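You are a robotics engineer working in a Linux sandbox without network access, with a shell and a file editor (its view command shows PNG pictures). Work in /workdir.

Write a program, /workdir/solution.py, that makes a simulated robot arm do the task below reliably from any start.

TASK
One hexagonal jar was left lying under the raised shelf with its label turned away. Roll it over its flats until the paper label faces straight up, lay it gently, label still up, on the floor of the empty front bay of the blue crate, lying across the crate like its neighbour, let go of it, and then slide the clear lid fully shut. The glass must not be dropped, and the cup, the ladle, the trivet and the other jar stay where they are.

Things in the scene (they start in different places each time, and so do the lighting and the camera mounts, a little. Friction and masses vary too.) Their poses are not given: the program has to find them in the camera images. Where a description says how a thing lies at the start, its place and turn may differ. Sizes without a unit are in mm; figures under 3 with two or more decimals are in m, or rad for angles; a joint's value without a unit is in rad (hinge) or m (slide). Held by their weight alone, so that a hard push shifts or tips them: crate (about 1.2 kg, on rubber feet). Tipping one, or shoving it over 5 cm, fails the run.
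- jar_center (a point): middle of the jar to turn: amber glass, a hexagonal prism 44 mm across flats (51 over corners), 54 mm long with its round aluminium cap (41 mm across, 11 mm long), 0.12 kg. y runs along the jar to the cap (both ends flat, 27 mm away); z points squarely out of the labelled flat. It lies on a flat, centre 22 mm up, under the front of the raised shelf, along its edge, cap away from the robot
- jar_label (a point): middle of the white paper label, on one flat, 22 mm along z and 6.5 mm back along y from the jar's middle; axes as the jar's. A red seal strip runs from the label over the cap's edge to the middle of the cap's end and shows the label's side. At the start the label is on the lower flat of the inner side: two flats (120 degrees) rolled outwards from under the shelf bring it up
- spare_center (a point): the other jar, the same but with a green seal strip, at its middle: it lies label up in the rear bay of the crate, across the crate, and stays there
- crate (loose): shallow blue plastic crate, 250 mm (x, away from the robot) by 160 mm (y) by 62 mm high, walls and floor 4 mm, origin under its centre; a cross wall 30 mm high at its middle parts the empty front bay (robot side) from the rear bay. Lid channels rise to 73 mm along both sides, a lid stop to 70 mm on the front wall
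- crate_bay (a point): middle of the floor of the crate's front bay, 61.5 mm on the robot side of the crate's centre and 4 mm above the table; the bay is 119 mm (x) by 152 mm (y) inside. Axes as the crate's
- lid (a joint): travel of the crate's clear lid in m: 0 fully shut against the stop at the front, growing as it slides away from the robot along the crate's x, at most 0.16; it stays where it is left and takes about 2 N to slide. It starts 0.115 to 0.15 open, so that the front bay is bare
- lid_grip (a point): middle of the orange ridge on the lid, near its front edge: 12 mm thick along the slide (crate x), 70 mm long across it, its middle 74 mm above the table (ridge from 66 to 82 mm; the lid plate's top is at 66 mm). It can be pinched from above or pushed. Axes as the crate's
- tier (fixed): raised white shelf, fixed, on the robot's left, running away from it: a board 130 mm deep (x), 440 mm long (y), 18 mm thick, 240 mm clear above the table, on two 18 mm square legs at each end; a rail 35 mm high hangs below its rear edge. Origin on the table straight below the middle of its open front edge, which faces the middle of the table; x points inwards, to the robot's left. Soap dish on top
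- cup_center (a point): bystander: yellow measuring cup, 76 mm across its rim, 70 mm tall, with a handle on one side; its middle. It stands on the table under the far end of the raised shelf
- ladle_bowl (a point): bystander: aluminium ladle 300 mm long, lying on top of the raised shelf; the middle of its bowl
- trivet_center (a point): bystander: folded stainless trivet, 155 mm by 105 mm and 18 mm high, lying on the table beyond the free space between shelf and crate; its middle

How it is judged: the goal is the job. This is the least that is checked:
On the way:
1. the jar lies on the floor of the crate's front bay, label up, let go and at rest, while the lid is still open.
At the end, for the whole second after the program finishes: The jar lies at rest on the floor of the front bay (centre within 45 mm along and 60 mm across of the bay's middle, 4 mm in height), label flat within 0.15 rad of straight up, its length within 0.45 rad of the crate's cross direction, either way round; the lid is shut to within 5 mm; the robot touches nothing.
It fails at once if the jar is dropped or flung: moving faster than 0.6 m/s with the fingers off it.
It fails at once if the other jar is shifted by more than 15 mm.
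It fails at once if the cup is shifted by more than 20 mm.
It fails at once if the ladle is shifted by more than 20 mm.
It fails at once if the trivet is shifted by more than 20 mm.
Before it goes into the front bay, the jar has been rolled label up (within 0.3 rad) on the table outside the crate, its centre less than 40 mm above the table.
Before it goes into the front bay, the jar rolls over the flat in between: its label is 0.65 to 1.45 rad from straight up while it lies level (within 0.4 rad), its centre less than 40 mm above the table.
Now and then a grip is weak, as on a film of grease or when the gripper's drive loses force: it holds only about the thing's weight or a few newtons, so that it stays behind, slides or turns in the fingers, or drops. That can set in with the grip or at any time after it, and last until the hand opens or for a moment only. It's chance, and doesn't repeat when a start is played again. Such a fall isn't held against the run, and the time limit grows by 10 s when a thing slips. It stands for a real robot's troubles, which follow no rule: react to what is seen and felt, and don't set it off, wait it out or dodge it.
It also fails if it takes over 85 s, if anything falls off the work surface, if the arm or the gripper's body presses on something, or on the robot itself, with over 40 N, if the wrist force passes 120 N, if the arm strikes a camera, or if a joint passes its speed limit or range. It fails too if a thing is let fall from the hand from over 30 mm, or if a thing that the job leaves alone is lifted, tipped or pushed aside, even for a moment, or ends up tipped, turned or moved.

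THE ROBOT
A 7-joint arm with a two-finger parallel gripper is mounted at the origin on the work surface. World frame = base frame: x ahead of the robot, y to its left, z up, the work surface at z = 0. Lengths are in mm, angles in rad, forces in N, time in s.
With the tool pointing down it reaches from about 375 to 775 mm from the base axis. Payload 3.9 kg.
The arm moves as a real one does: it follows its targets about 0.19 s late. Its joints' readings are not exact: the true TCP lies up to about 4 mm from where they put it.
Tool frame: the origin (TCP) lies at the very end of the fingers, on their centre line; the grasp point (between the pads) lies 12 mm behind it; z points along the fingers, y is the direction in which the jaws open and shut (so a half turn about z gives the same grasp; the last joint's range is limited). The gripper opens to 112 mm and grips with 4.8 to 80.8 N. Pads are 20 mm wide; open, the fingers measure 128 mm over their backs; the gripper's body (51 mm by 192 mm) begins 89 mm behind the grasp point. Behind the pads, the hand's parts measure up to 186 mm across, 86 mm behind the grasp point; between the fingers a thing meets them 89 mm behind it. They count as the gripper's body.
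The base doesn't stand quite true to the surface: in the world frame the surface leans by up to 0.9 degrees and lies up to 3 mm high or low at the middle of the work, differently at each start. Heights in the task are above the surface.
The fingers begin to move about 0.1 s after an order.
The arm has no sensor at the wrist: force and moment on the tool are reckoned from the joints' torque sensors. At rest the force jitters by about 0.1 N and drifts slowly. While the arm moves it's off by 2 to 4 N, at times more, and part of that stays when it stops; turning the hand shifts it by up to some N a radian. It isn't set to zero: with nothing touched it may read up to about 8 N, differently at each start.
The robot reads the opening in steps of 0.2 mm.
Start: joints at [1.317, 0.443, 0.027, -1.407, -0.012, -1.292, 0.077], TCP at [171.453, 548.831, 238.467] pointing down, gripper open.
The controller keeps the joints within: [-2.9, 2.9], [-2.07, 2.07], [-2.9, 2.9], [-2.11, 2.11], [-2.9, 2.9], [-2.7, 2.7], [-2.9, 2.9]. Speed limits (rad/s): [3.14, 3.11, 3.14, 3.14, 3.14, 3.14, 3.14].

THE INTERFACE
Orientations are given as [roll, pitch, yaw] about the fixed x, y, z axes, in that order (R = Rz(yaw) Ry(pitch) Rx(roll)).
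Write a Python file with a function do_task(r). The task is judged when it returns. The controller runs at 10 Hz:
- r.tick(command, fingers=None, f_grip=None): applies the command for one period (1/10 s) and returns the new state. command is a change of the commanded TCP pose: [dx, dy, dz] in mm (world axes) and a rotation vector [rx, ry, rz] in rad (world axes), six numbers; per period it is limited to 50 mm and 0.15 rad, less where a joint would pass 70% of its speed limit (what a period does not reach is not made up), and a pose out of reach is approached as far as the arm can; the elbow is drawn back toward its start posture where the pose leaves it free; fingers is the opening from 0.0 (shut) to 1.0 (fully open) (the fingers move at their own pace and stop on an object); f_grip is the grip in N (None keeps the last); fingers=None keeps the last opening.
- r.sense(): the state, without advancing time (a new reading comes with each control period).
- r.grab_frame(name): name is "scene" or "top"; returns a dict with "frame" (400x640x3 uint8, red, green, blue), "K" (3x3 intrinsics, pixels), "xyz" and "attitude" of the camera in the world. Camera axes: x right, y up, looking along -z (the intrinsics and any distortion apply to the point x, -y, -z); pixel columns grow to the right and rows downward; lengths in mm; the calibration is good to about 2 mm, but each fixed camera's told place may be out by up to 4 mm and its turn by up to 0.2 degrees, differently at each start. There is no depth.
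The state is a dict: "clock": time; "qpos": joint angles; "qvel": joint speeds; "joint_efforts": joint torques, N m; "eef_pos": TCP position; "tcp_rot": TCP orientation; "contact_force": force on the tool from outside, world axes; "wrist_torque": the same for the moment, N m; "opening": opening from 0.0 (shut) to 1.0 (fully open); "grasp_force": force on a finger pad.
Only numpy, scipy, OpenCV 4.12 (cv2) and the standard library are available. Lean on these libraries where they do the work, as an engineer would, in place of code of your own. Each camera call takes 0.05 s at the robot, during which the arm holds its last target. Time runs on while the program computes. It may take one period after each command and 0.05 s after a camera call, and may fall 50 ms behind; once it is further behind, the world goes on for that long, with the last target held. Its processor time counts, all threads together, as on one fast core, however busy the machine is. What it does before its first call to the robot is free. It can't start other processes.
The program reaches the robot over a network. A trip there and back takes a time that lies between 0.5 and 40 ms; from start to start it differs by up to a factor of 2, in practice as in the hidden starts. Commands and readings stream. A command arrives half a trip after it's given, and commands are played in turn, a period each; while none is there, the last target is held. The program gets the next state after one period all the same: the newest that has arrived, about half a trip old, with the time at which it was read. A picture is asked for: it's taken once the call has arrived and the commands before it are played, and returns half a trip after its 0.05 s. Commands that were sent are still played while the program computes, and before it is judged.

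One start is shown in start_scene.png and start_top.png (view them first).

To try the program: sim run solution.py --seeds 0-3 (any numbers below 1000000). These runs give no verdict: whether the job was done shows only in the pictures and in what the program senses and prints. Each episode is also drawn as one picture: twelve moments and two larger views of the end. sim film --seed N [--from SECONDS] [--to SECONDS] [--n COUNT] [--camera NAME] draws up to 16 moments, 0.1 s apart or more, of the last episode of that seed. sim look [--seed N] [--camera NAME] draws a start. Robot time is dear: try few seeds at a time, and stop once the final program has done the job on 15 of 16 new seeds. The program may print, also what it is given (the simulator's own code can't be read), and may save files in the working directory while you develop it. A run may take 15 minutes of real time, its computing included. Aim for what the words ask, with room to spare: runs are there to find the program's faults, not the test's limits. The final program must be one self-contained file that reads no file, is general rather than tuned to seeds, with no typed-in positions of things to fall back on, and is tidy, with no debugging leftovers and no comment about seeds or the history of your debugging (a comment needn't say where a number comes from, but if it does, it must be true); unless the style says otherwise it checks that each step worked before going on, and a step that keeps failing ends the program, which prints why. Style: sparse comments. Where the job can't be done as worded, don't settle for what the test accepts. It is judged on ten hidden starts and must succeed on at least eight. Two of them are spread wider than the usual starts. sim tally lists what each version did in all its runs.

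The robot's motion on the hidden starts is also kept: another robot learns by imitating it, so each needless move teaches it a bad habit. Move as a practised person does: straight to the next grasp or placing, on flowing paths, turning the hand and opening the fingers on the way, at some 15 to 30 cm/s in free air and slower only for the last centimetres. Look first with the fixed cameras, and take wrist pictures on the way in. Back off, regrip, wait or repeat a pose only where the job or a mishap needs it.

View /workdir/start_scene.png

View /workdir/start_top.png

```bash
cd /workdir; ls -la; sim --help; sim run --help; sim look --help; sim film --help; nproc; python3 -c "import scipy,cv2,numpy;print(scipy.__version__,cv2.__version__,numpy.__version__)"; python3 -c "import matplotlib"
```

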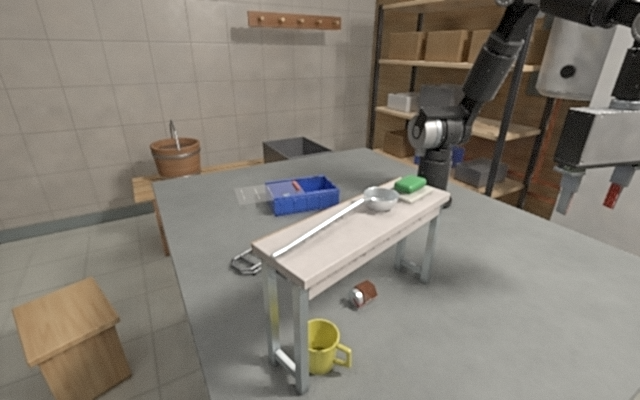

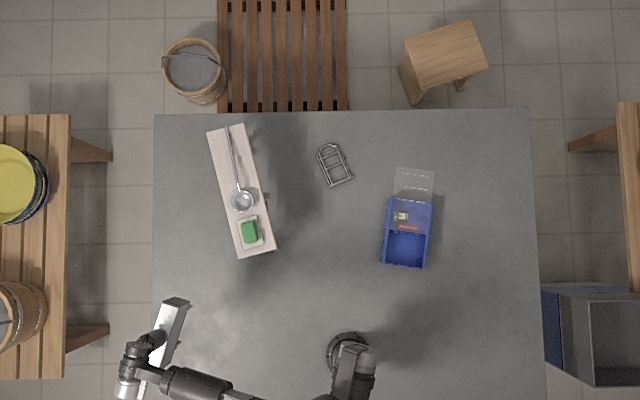

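```text
total 692
drwxr-xr-x  3 agent agent   4096 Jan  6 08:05 .
drwxr-xr-x 23 root  root    4096 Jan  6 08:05 ..
drwxr-xr-x  2 agent agent   4096 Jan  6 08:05 pics
-rw-r--r--  1 agent agent 348514 Jan  1  1970 start_scene.png
-rw-r--r--  1 agent agent 341282 Jan  1  1970 start_top.png
usage: sim [-h] {run,look,film,tally} ...

positional arguments:
  {run,look,film,tally}

options:
  -h, --help            show this help message and exit
usage: sim run [-h] [--seeds SEEDS] [--film] program

positional arguments:
  program

options:
  -h, --help     show this help message and exit
  --seeds SEEDS
  --film
usage: sim look [-h] [--seed SEED] [--camera CAMERA]

options:
  -h, --help       show this help message and exit
  --seed SEED
  --camera CAMERA
usage: sim film [-h] [--seed SEED] [--from START] [--to STOP] [--n N]
                [--camera CAMERA]

options:
  -h, --help       show this help message and exit
  --seed SEED
  --from START
  --to STOP
  --n N
  --camera CAMERA
4
1.16.1 4.12.0 2.3.5
Traceback (most recent call last):
  File "<string>", line 1, in <module>
    import matplotlib
ModuleNotFoundError: No module named 'matplotlib'
```

```bash
cd /workdir; mkdir -p data; cat > grab.py <<'E'
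import numpy as np, pickle, time, os
def do_task(r):
    s=r.sense()
    d={'s':s}
    for n in ('scene','top'):
        d[n]=[r.grab_frame(n) for _ in range(3)]
    k=len(os.listdir('data'))
    pickle.dump(d,open('data/g%02d.pkl'%k,'wb'))
    print(k,s)
    for n in ('scene','top'): print({a:b for a,b in d[n][0].items() if a!='frame'})
E
time sim run grab.py --seeds 0-1; ls pics data; sim tally
```

```text
seed 0: ran (1.78 s)
  peaks (forces smoothed over 0.04 s; joint_speed as a share of its limit): {'wrist_N': 0.15, 'joint_speed': 0.0}
  printed:
    1 {'clock': 0.0, 'qpos': array([ 1.31688241,  0.44351867,  0.02752415, -1.40801141, -0.01209983,
           -1.29164201,  0.07703565]), 'qvel': array([-0.00335269, -0.00130721, -0.002522  , -0.00042068,  0.00138759,
            0.00555772,  0.00036829]), 'joint_efforts': array([  0.80189686, -42.78617887,  -0.97128665,  17.86274793,
            -0.29733169,  -0.57532183,  -0.09050993]), 'eef_pos': array([171.28218443, 548.50815965, 237.83769909]), 'tcp_rot': array([-3.14151863e+00,  1.42242840e-03,  1.26805982e+00]), 'contact_force': array([ 1.84273916,  1.50369579, -2.38868166]), 'wrist_torque': array([ 0.1909903 , -0.41154272, -0.11245506]), 'grasp_force': 0.0, 'opening': 1.0000089206066012}
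    {'K': array([[321.1741362 ,   0.        , 320.47687348],
           [  0.        , 321.1741362 , 194.55416887],
           [  0.        ,   0.        ,   1.        ]]), 'xyz': array([963.2030316 , 773.56677803, 568.42312288]), 'attitude': array([ 1.11249862, -0.01061493,  2.63715992])}
    {'K': array([[437.30257345,   0.        , 324.72644277],
           [  0.        , 437.30257345, 201.90281027],
           [  0.        ,   0.        ,   1.        ]]), 'xyz': array([ 439.56883386,   48.88687529, 1723.84751708]), 'attitude': array([ 0.0840859 ,  0.00824885, -1.55827805])}
seed 1: ran (1.75 s)
  peaks (forces smoothed over 0.04 s; joint_speed as a share of its limit): {'wrist_N': 0.15, 'joint_speed': 0.0}
  printed:
    0 {'clock': 0.0, 'qpos': array([ 1.31691862,  0.44353458,  0.02749792, -1.40803551, -0.01208917,
           -1.2915892 ,  0.07699069]), 'qvel': array([-0.0027228 , -0.0001424 ,  0.00304357,  0.0018423 ,  0.00250963,
            0.00393451,  0.00113016]), 'joint_efforts': array([-1.68177668e-02, -3.27215302e+01, -1.13097101e+00,  1.89185490e+01,
           -8.02672023e-01,  5.42247781e-01, -9.54107319e-02]), 'eef_pos': array([171.27313651, 548.51587272, 237.82028885]), 'tcp_rot': array([-3.14151809e+00,  1.40995021e-03,  1.26811461e+00]), 'contact_force': array([-0.3391367 , -2.88661806, -0.65515998]), 'wrist_torque': array([-0.11602575,  0.03235922, -0.11185323]), 'grasp_force': 0.0, 'opening': 1.0000089206066012}
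    {'K': array([[321.1741362 ,   0.        , 320.47687348],
           [  0.        , 321.1741362 , 194.55416887],
           [  0.        ,   0.        ,   1.        ]]), 'xyz': array([953.29158944, 798.9125057 , 556.88421039]), 'attitude': array([1.11709381, 0.00949591, 2.67830113])}
    {'K': array([[437.30257345,   0.        , 324.72644277],
           [  0.        , 437.30257345, 201.90281027],
           [  0.        ,   0.        ,   1.        ]]), 'xyz': array([ 462.13268545,   84.60111102, 1706.07629526]), 'attitude': array([ 0.07425329, -0.01982392, -1.55632668])}
2 run
data:
g00.pkl
g01.pkl

pics:
version 1, grab.py: 2 runs, on seeds 0-1; peak wrist force 0 N, highest fall 0 mm, largest shift of a thing to be left alone 0 mm
The program as it stands hasn't run.

real	0m2.889s
user	0m0.026s
sys	0m0.000s
```

```bash
cd /workdir; rm data/*; cat > grab.py <<'E'
import numpy as np, pickle, time, os
def do_task(r):
    s=r.sense()
    d={'s':s}
    for n in ('scene','top'):
        d[n]=[r.grab_frame(n) for _ in range(3)]
    pickle.dump(d,open('data/last.pkl','wb'))
E
for i in $(seq 0 15); do sim run grab.py --seeds $i >/dev/null; mv data/last.pkl data/g$i.pkl; done; ls pics; 
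cat > mont.py <<'E'
import pickle,cv2,numpy as np
for n in ('scene','top'):
  for h in (0,1):
    ims=[pickle.load(open(f'data/g{i}.pkl','rb'))[n][0]['frame'][:,:,::-1] for i in range(h*8,h*8+8)]
    cv2.imwrite(f'm_{n}{h}.png',np.vstack([np.hstack(ims[i:i+2]) for i in range(0,8,2)]))
E
python3 mont.py; sim look --seed 0; sim look --seed 0 --camera foo
```

View /workdir/m_scene0.png

View /workdir/m_top0.png

```text
picture: /workdir/pics/look_1.png
refused: cameras: scene, top
```

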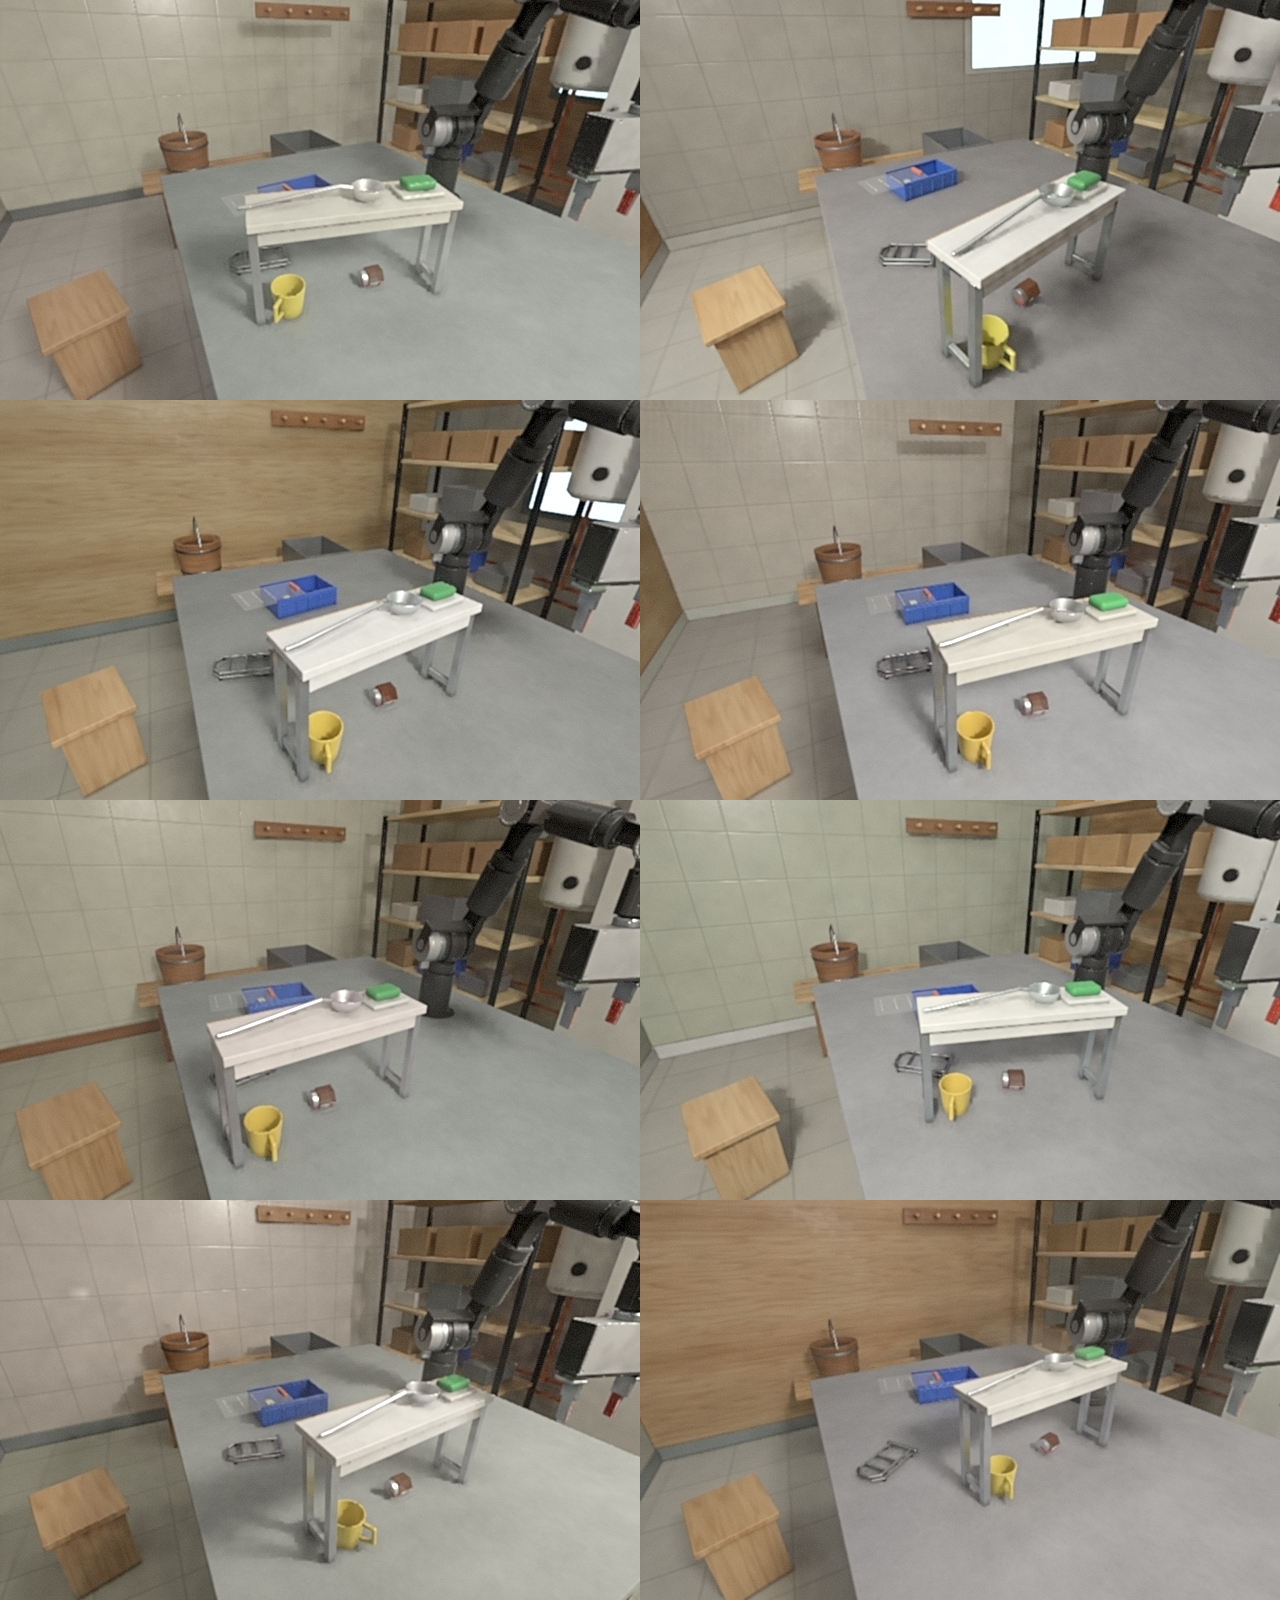

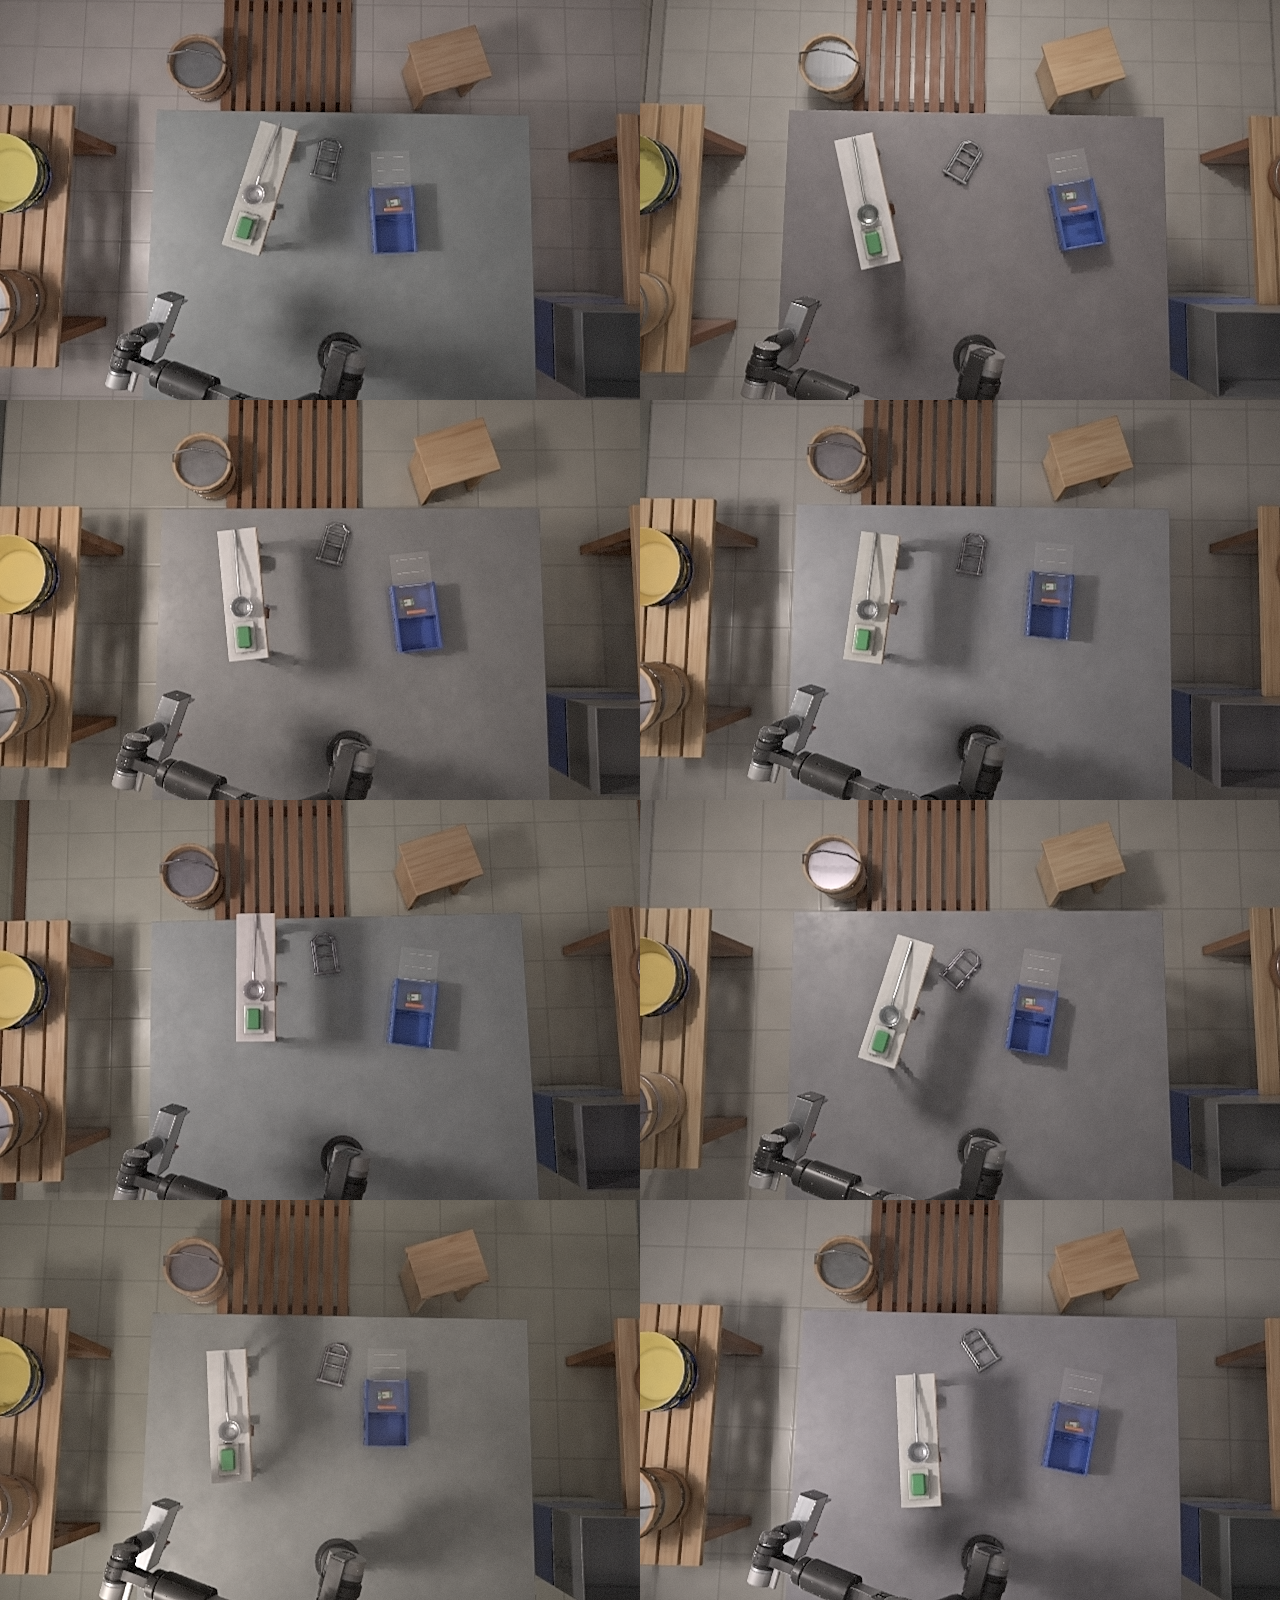

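```bash
cd /workdir; cat > zoom.py <<'E'
import pickle,cv2,numpy as np
def load(i,n):
    d=pickle.load(open(f'data/g{i}.pkl','rb'))[n]
    return d[0]['frame'][:,:,::-1].copy()
t=[];u=[]
for i in range(16):
    im=load(i,'scene'); f=im.astype(float)
    m=((f[...,2]>1.35*f[...,1])&(f[...,2]>50)).astype(np.uint8); m[:215]=0; m[:,:270]=0;m[:,500:]=0
    n,l,st,c=cv2.connectedComponentsWithStats(m); k=1+np.argmax(st[1:,4]); x,y=c[k].astype(int)
    t.append(cv2.resize(im[y-22:y+23,x-26:x+19],None,fx=7,fy=7,interpolation=cv2.INTER_NEAREST))
    im=load(i,'top'); f=im.astype(float)
    m=((f[...,0]>1.5*f[...,2])&(f[...,0]>50)).astype(np.uint8); m[290:]=0
    n,l,st,c=cv2.connectedComponentsWithStats(m); k=1+np.argmax(st[1:,4]); x,y=c[k].astype(int)
    u.append(cv2.resize(im[y-55:y+50,x-40:x+40],None,fx=4,fy=4,interpolation=cv2.INTER_NEAREST))
cv2.imwrite('z1.png',np.vstack([np.hstack(t[i:i+4]) for i in range(0,16,4)]))
cv2.imwrite('z2.png',np.vstack([np.hstack(u[i:i+4]) for i in range(0,16,4)]))
E
python3 zoom.py
```

View /workdir/z1.png

View /workdir/z2.png

View /workdir/pics/look_1.png

View /workdir/m_scene1.png

View /workdir/m_top1.png

```text
Traceback (most recent call last):
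  File "/workdir/zoom.py", line 9, in <module>
    n,l,st,c=cv2.connectedComponentsWithStats(m); k=1+np.argmax(st[1:,4]); x,y=c[k].astype(int)
                                                      ~~~~~~~~~^^^^^^^^^^
ValueError: attempt to get argmax of an empty sequence
```

```text
The path /workdir/z1.png does not exist. Please provide a valid path.
```

```text
The path /workdir/z2.png does not exist. Please provide a valid path.
```

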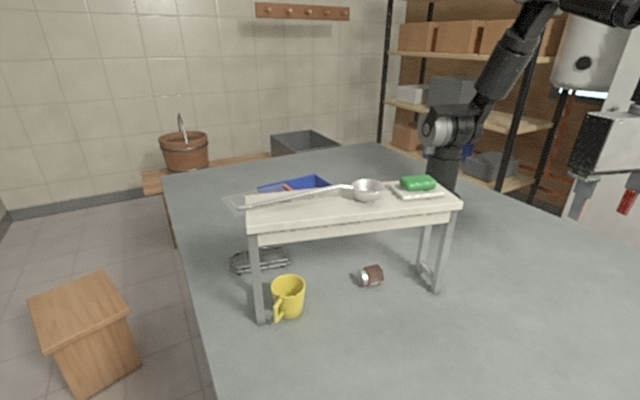

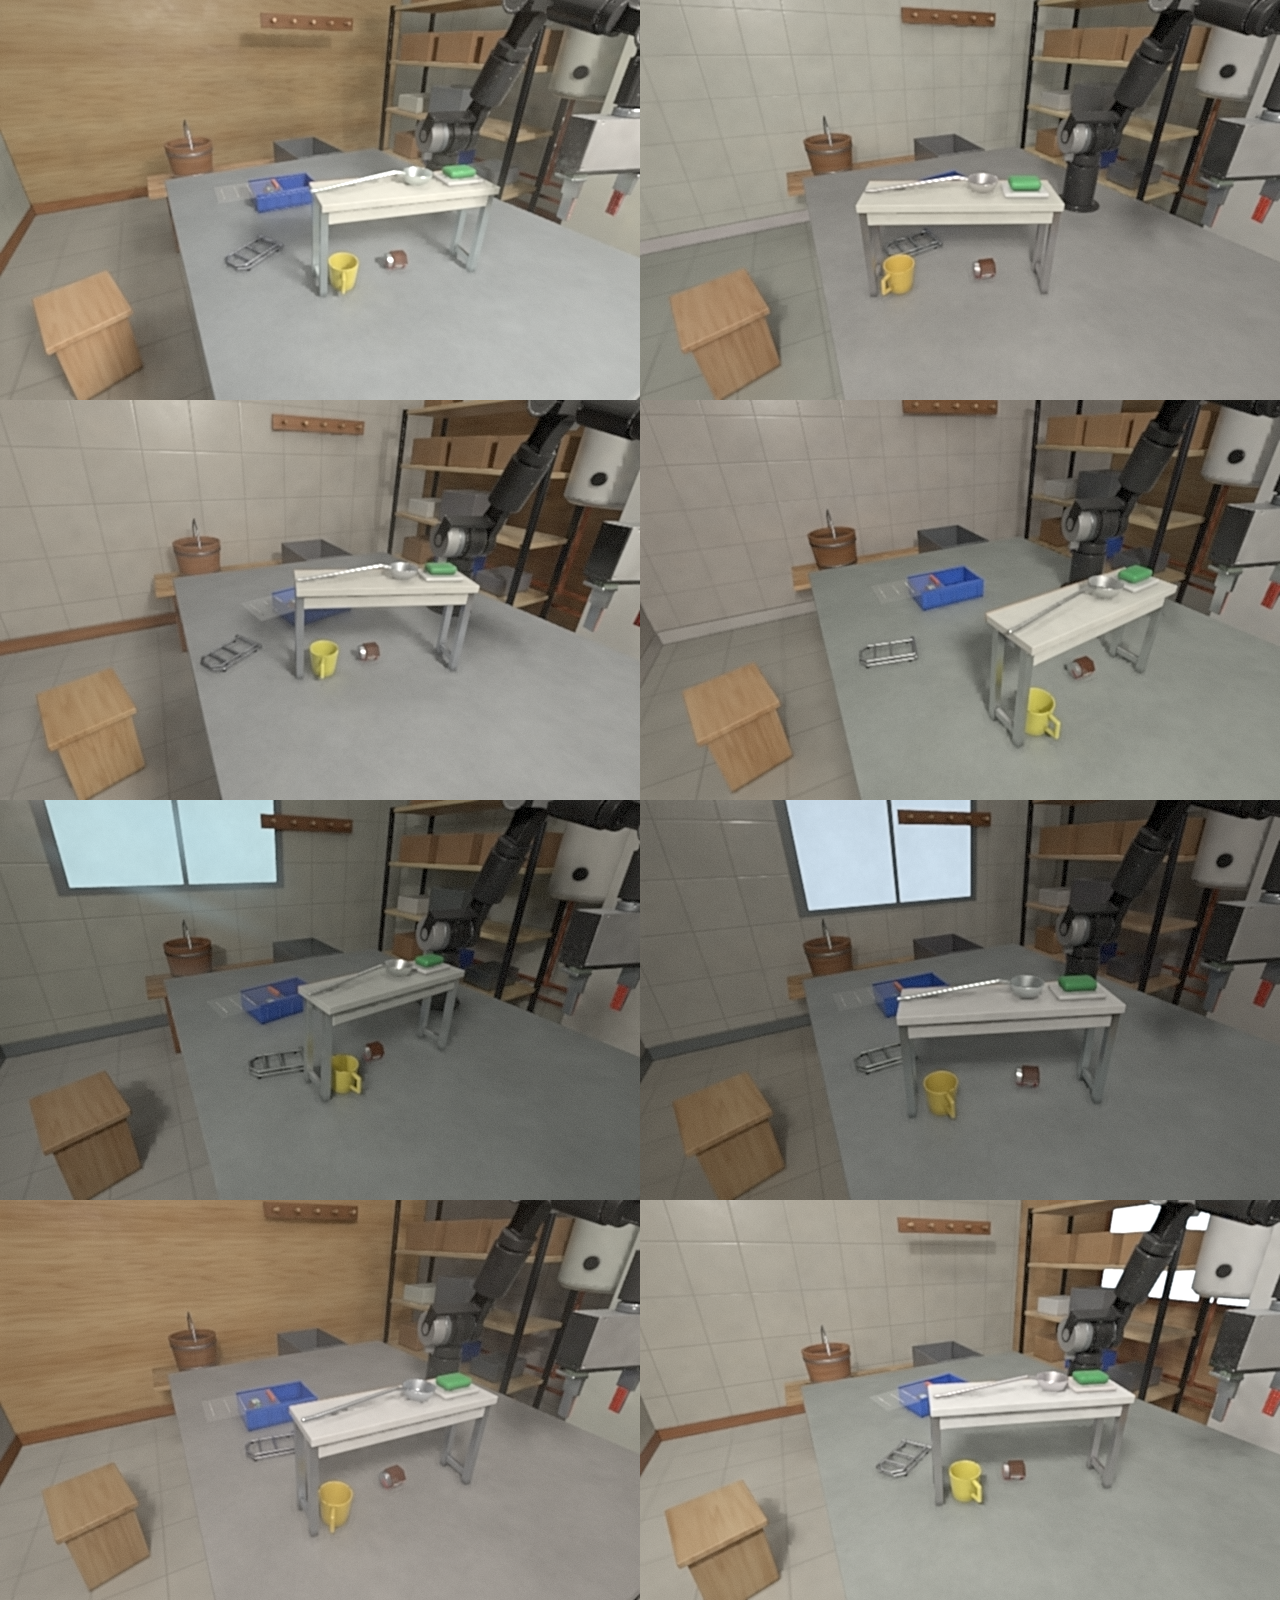

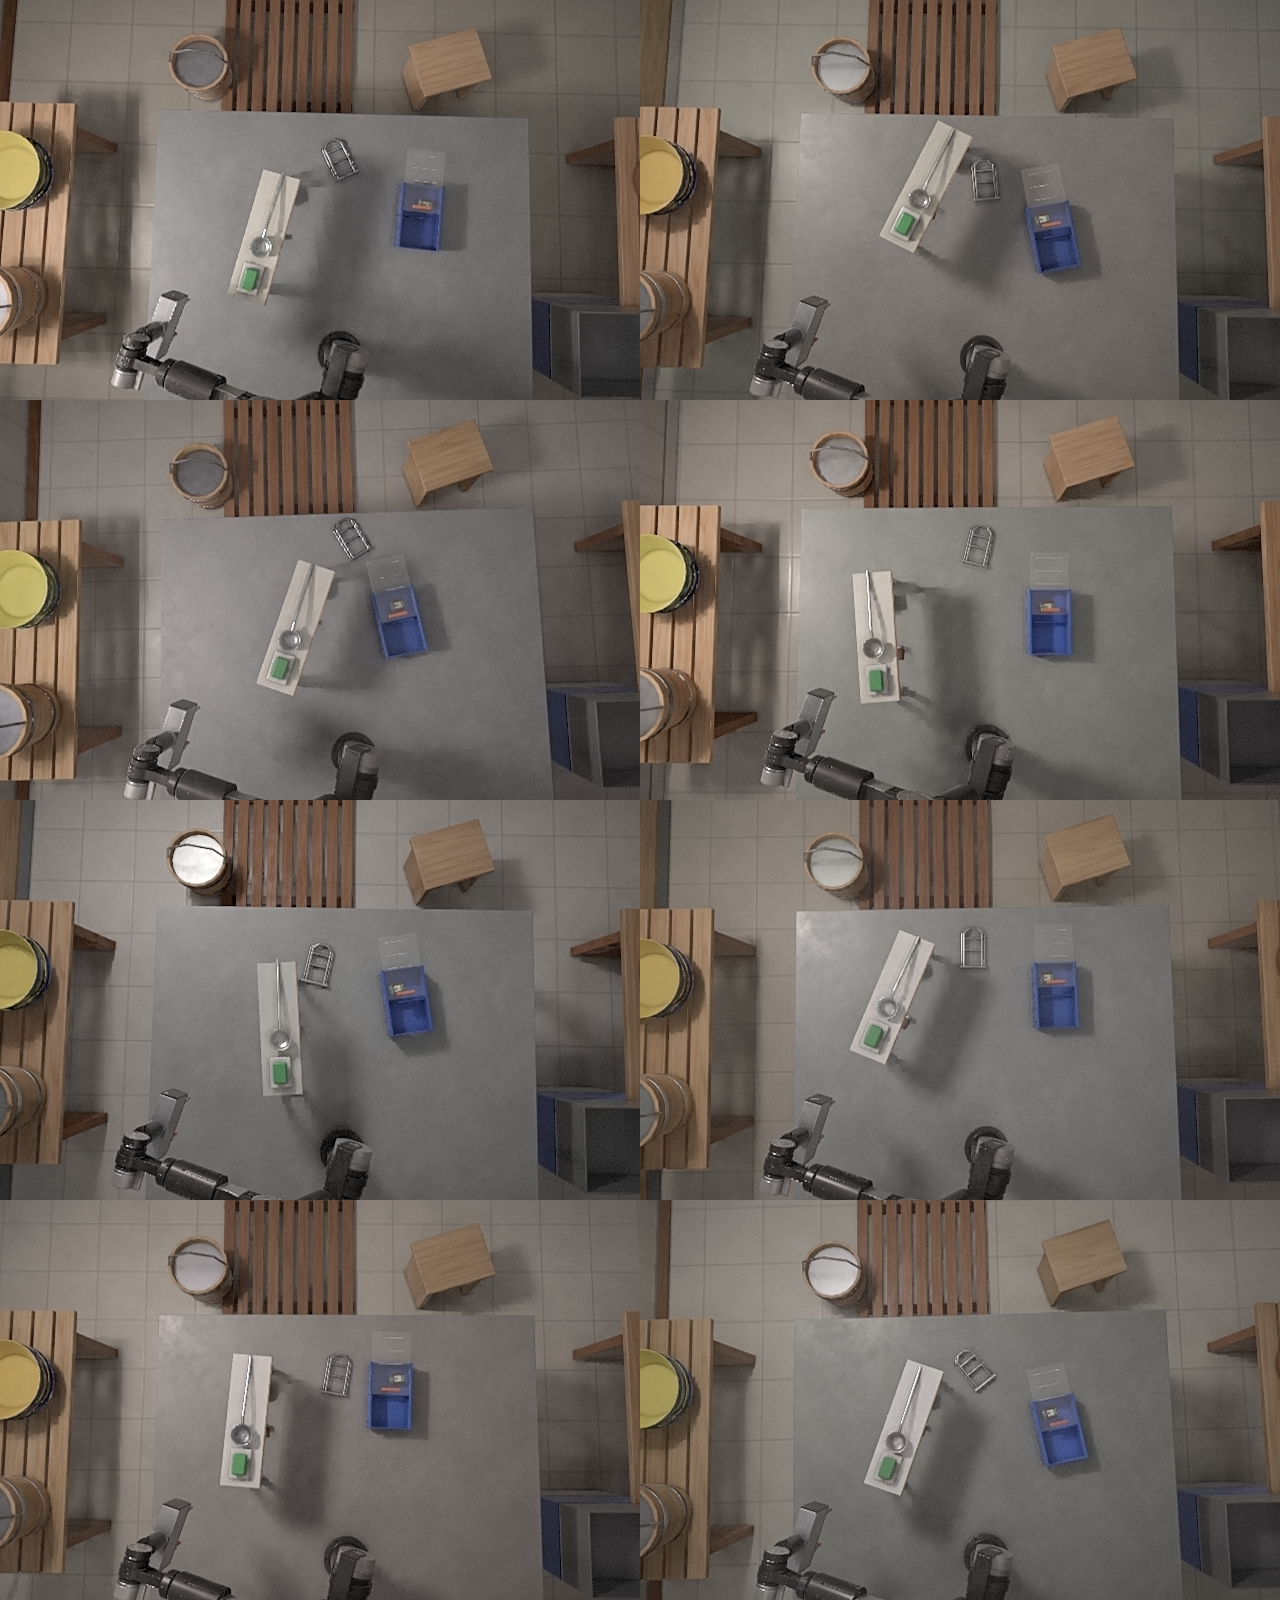

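```bash
cd /workdir; cat > zoom.py <<'E'
import pickle,cv2,numpy as np
def load(i,n):
    d=pickle.load(open(f'data/g{i}.pkl','rb'))[n]
    return d[0]['frame'][:,:,::-1].copy()
P=[(372,276),(386,292),(383,293),(393,304),(322,297),(373,279),(400,285),(409,243),(396,259),(345,268),(369,251),(441,267),(374,251),(387,276),(392,276),(374,270)]
t=[];u=[]
for i in range(16):
    im=load(i,'scene'); x,y=P[i]
    t.append(cv2.resize(im[y-22:y+23,x-23:x+22],None,fx=7,fy=7,interpolation=cv2.INTER_NEAREST))
    im=load(i,'top'); f=im.astype(float)
    m=((f[...,0]>1.5*f[...,2])&(f[...,0]>50)).astype(np.uint8); m[290:]=0
    n,l,st,c=cv2.connectedComponentsWithStats(m); k=1+np.argmax(st[1:,4]); x,y=c[k].astype(int)
    u.append(cv2.resize(im[y-55:y+50,x-40:x+40],None,fx=4,fy=4,interpolation=cv2.INTER_NEAREST))
cv2.imwrite('z1.png',np.vstack([np.hstack(t[i:i+4]) for i in range(0,16,4)]))
cv2.imwrite('z2.png',np.vstack([np.hstack(u[i:i+4]) for i in range(0,16,4)]))
E
python3 zoom.py
```

View /workdir/z1.png

View /workdir/z2.png

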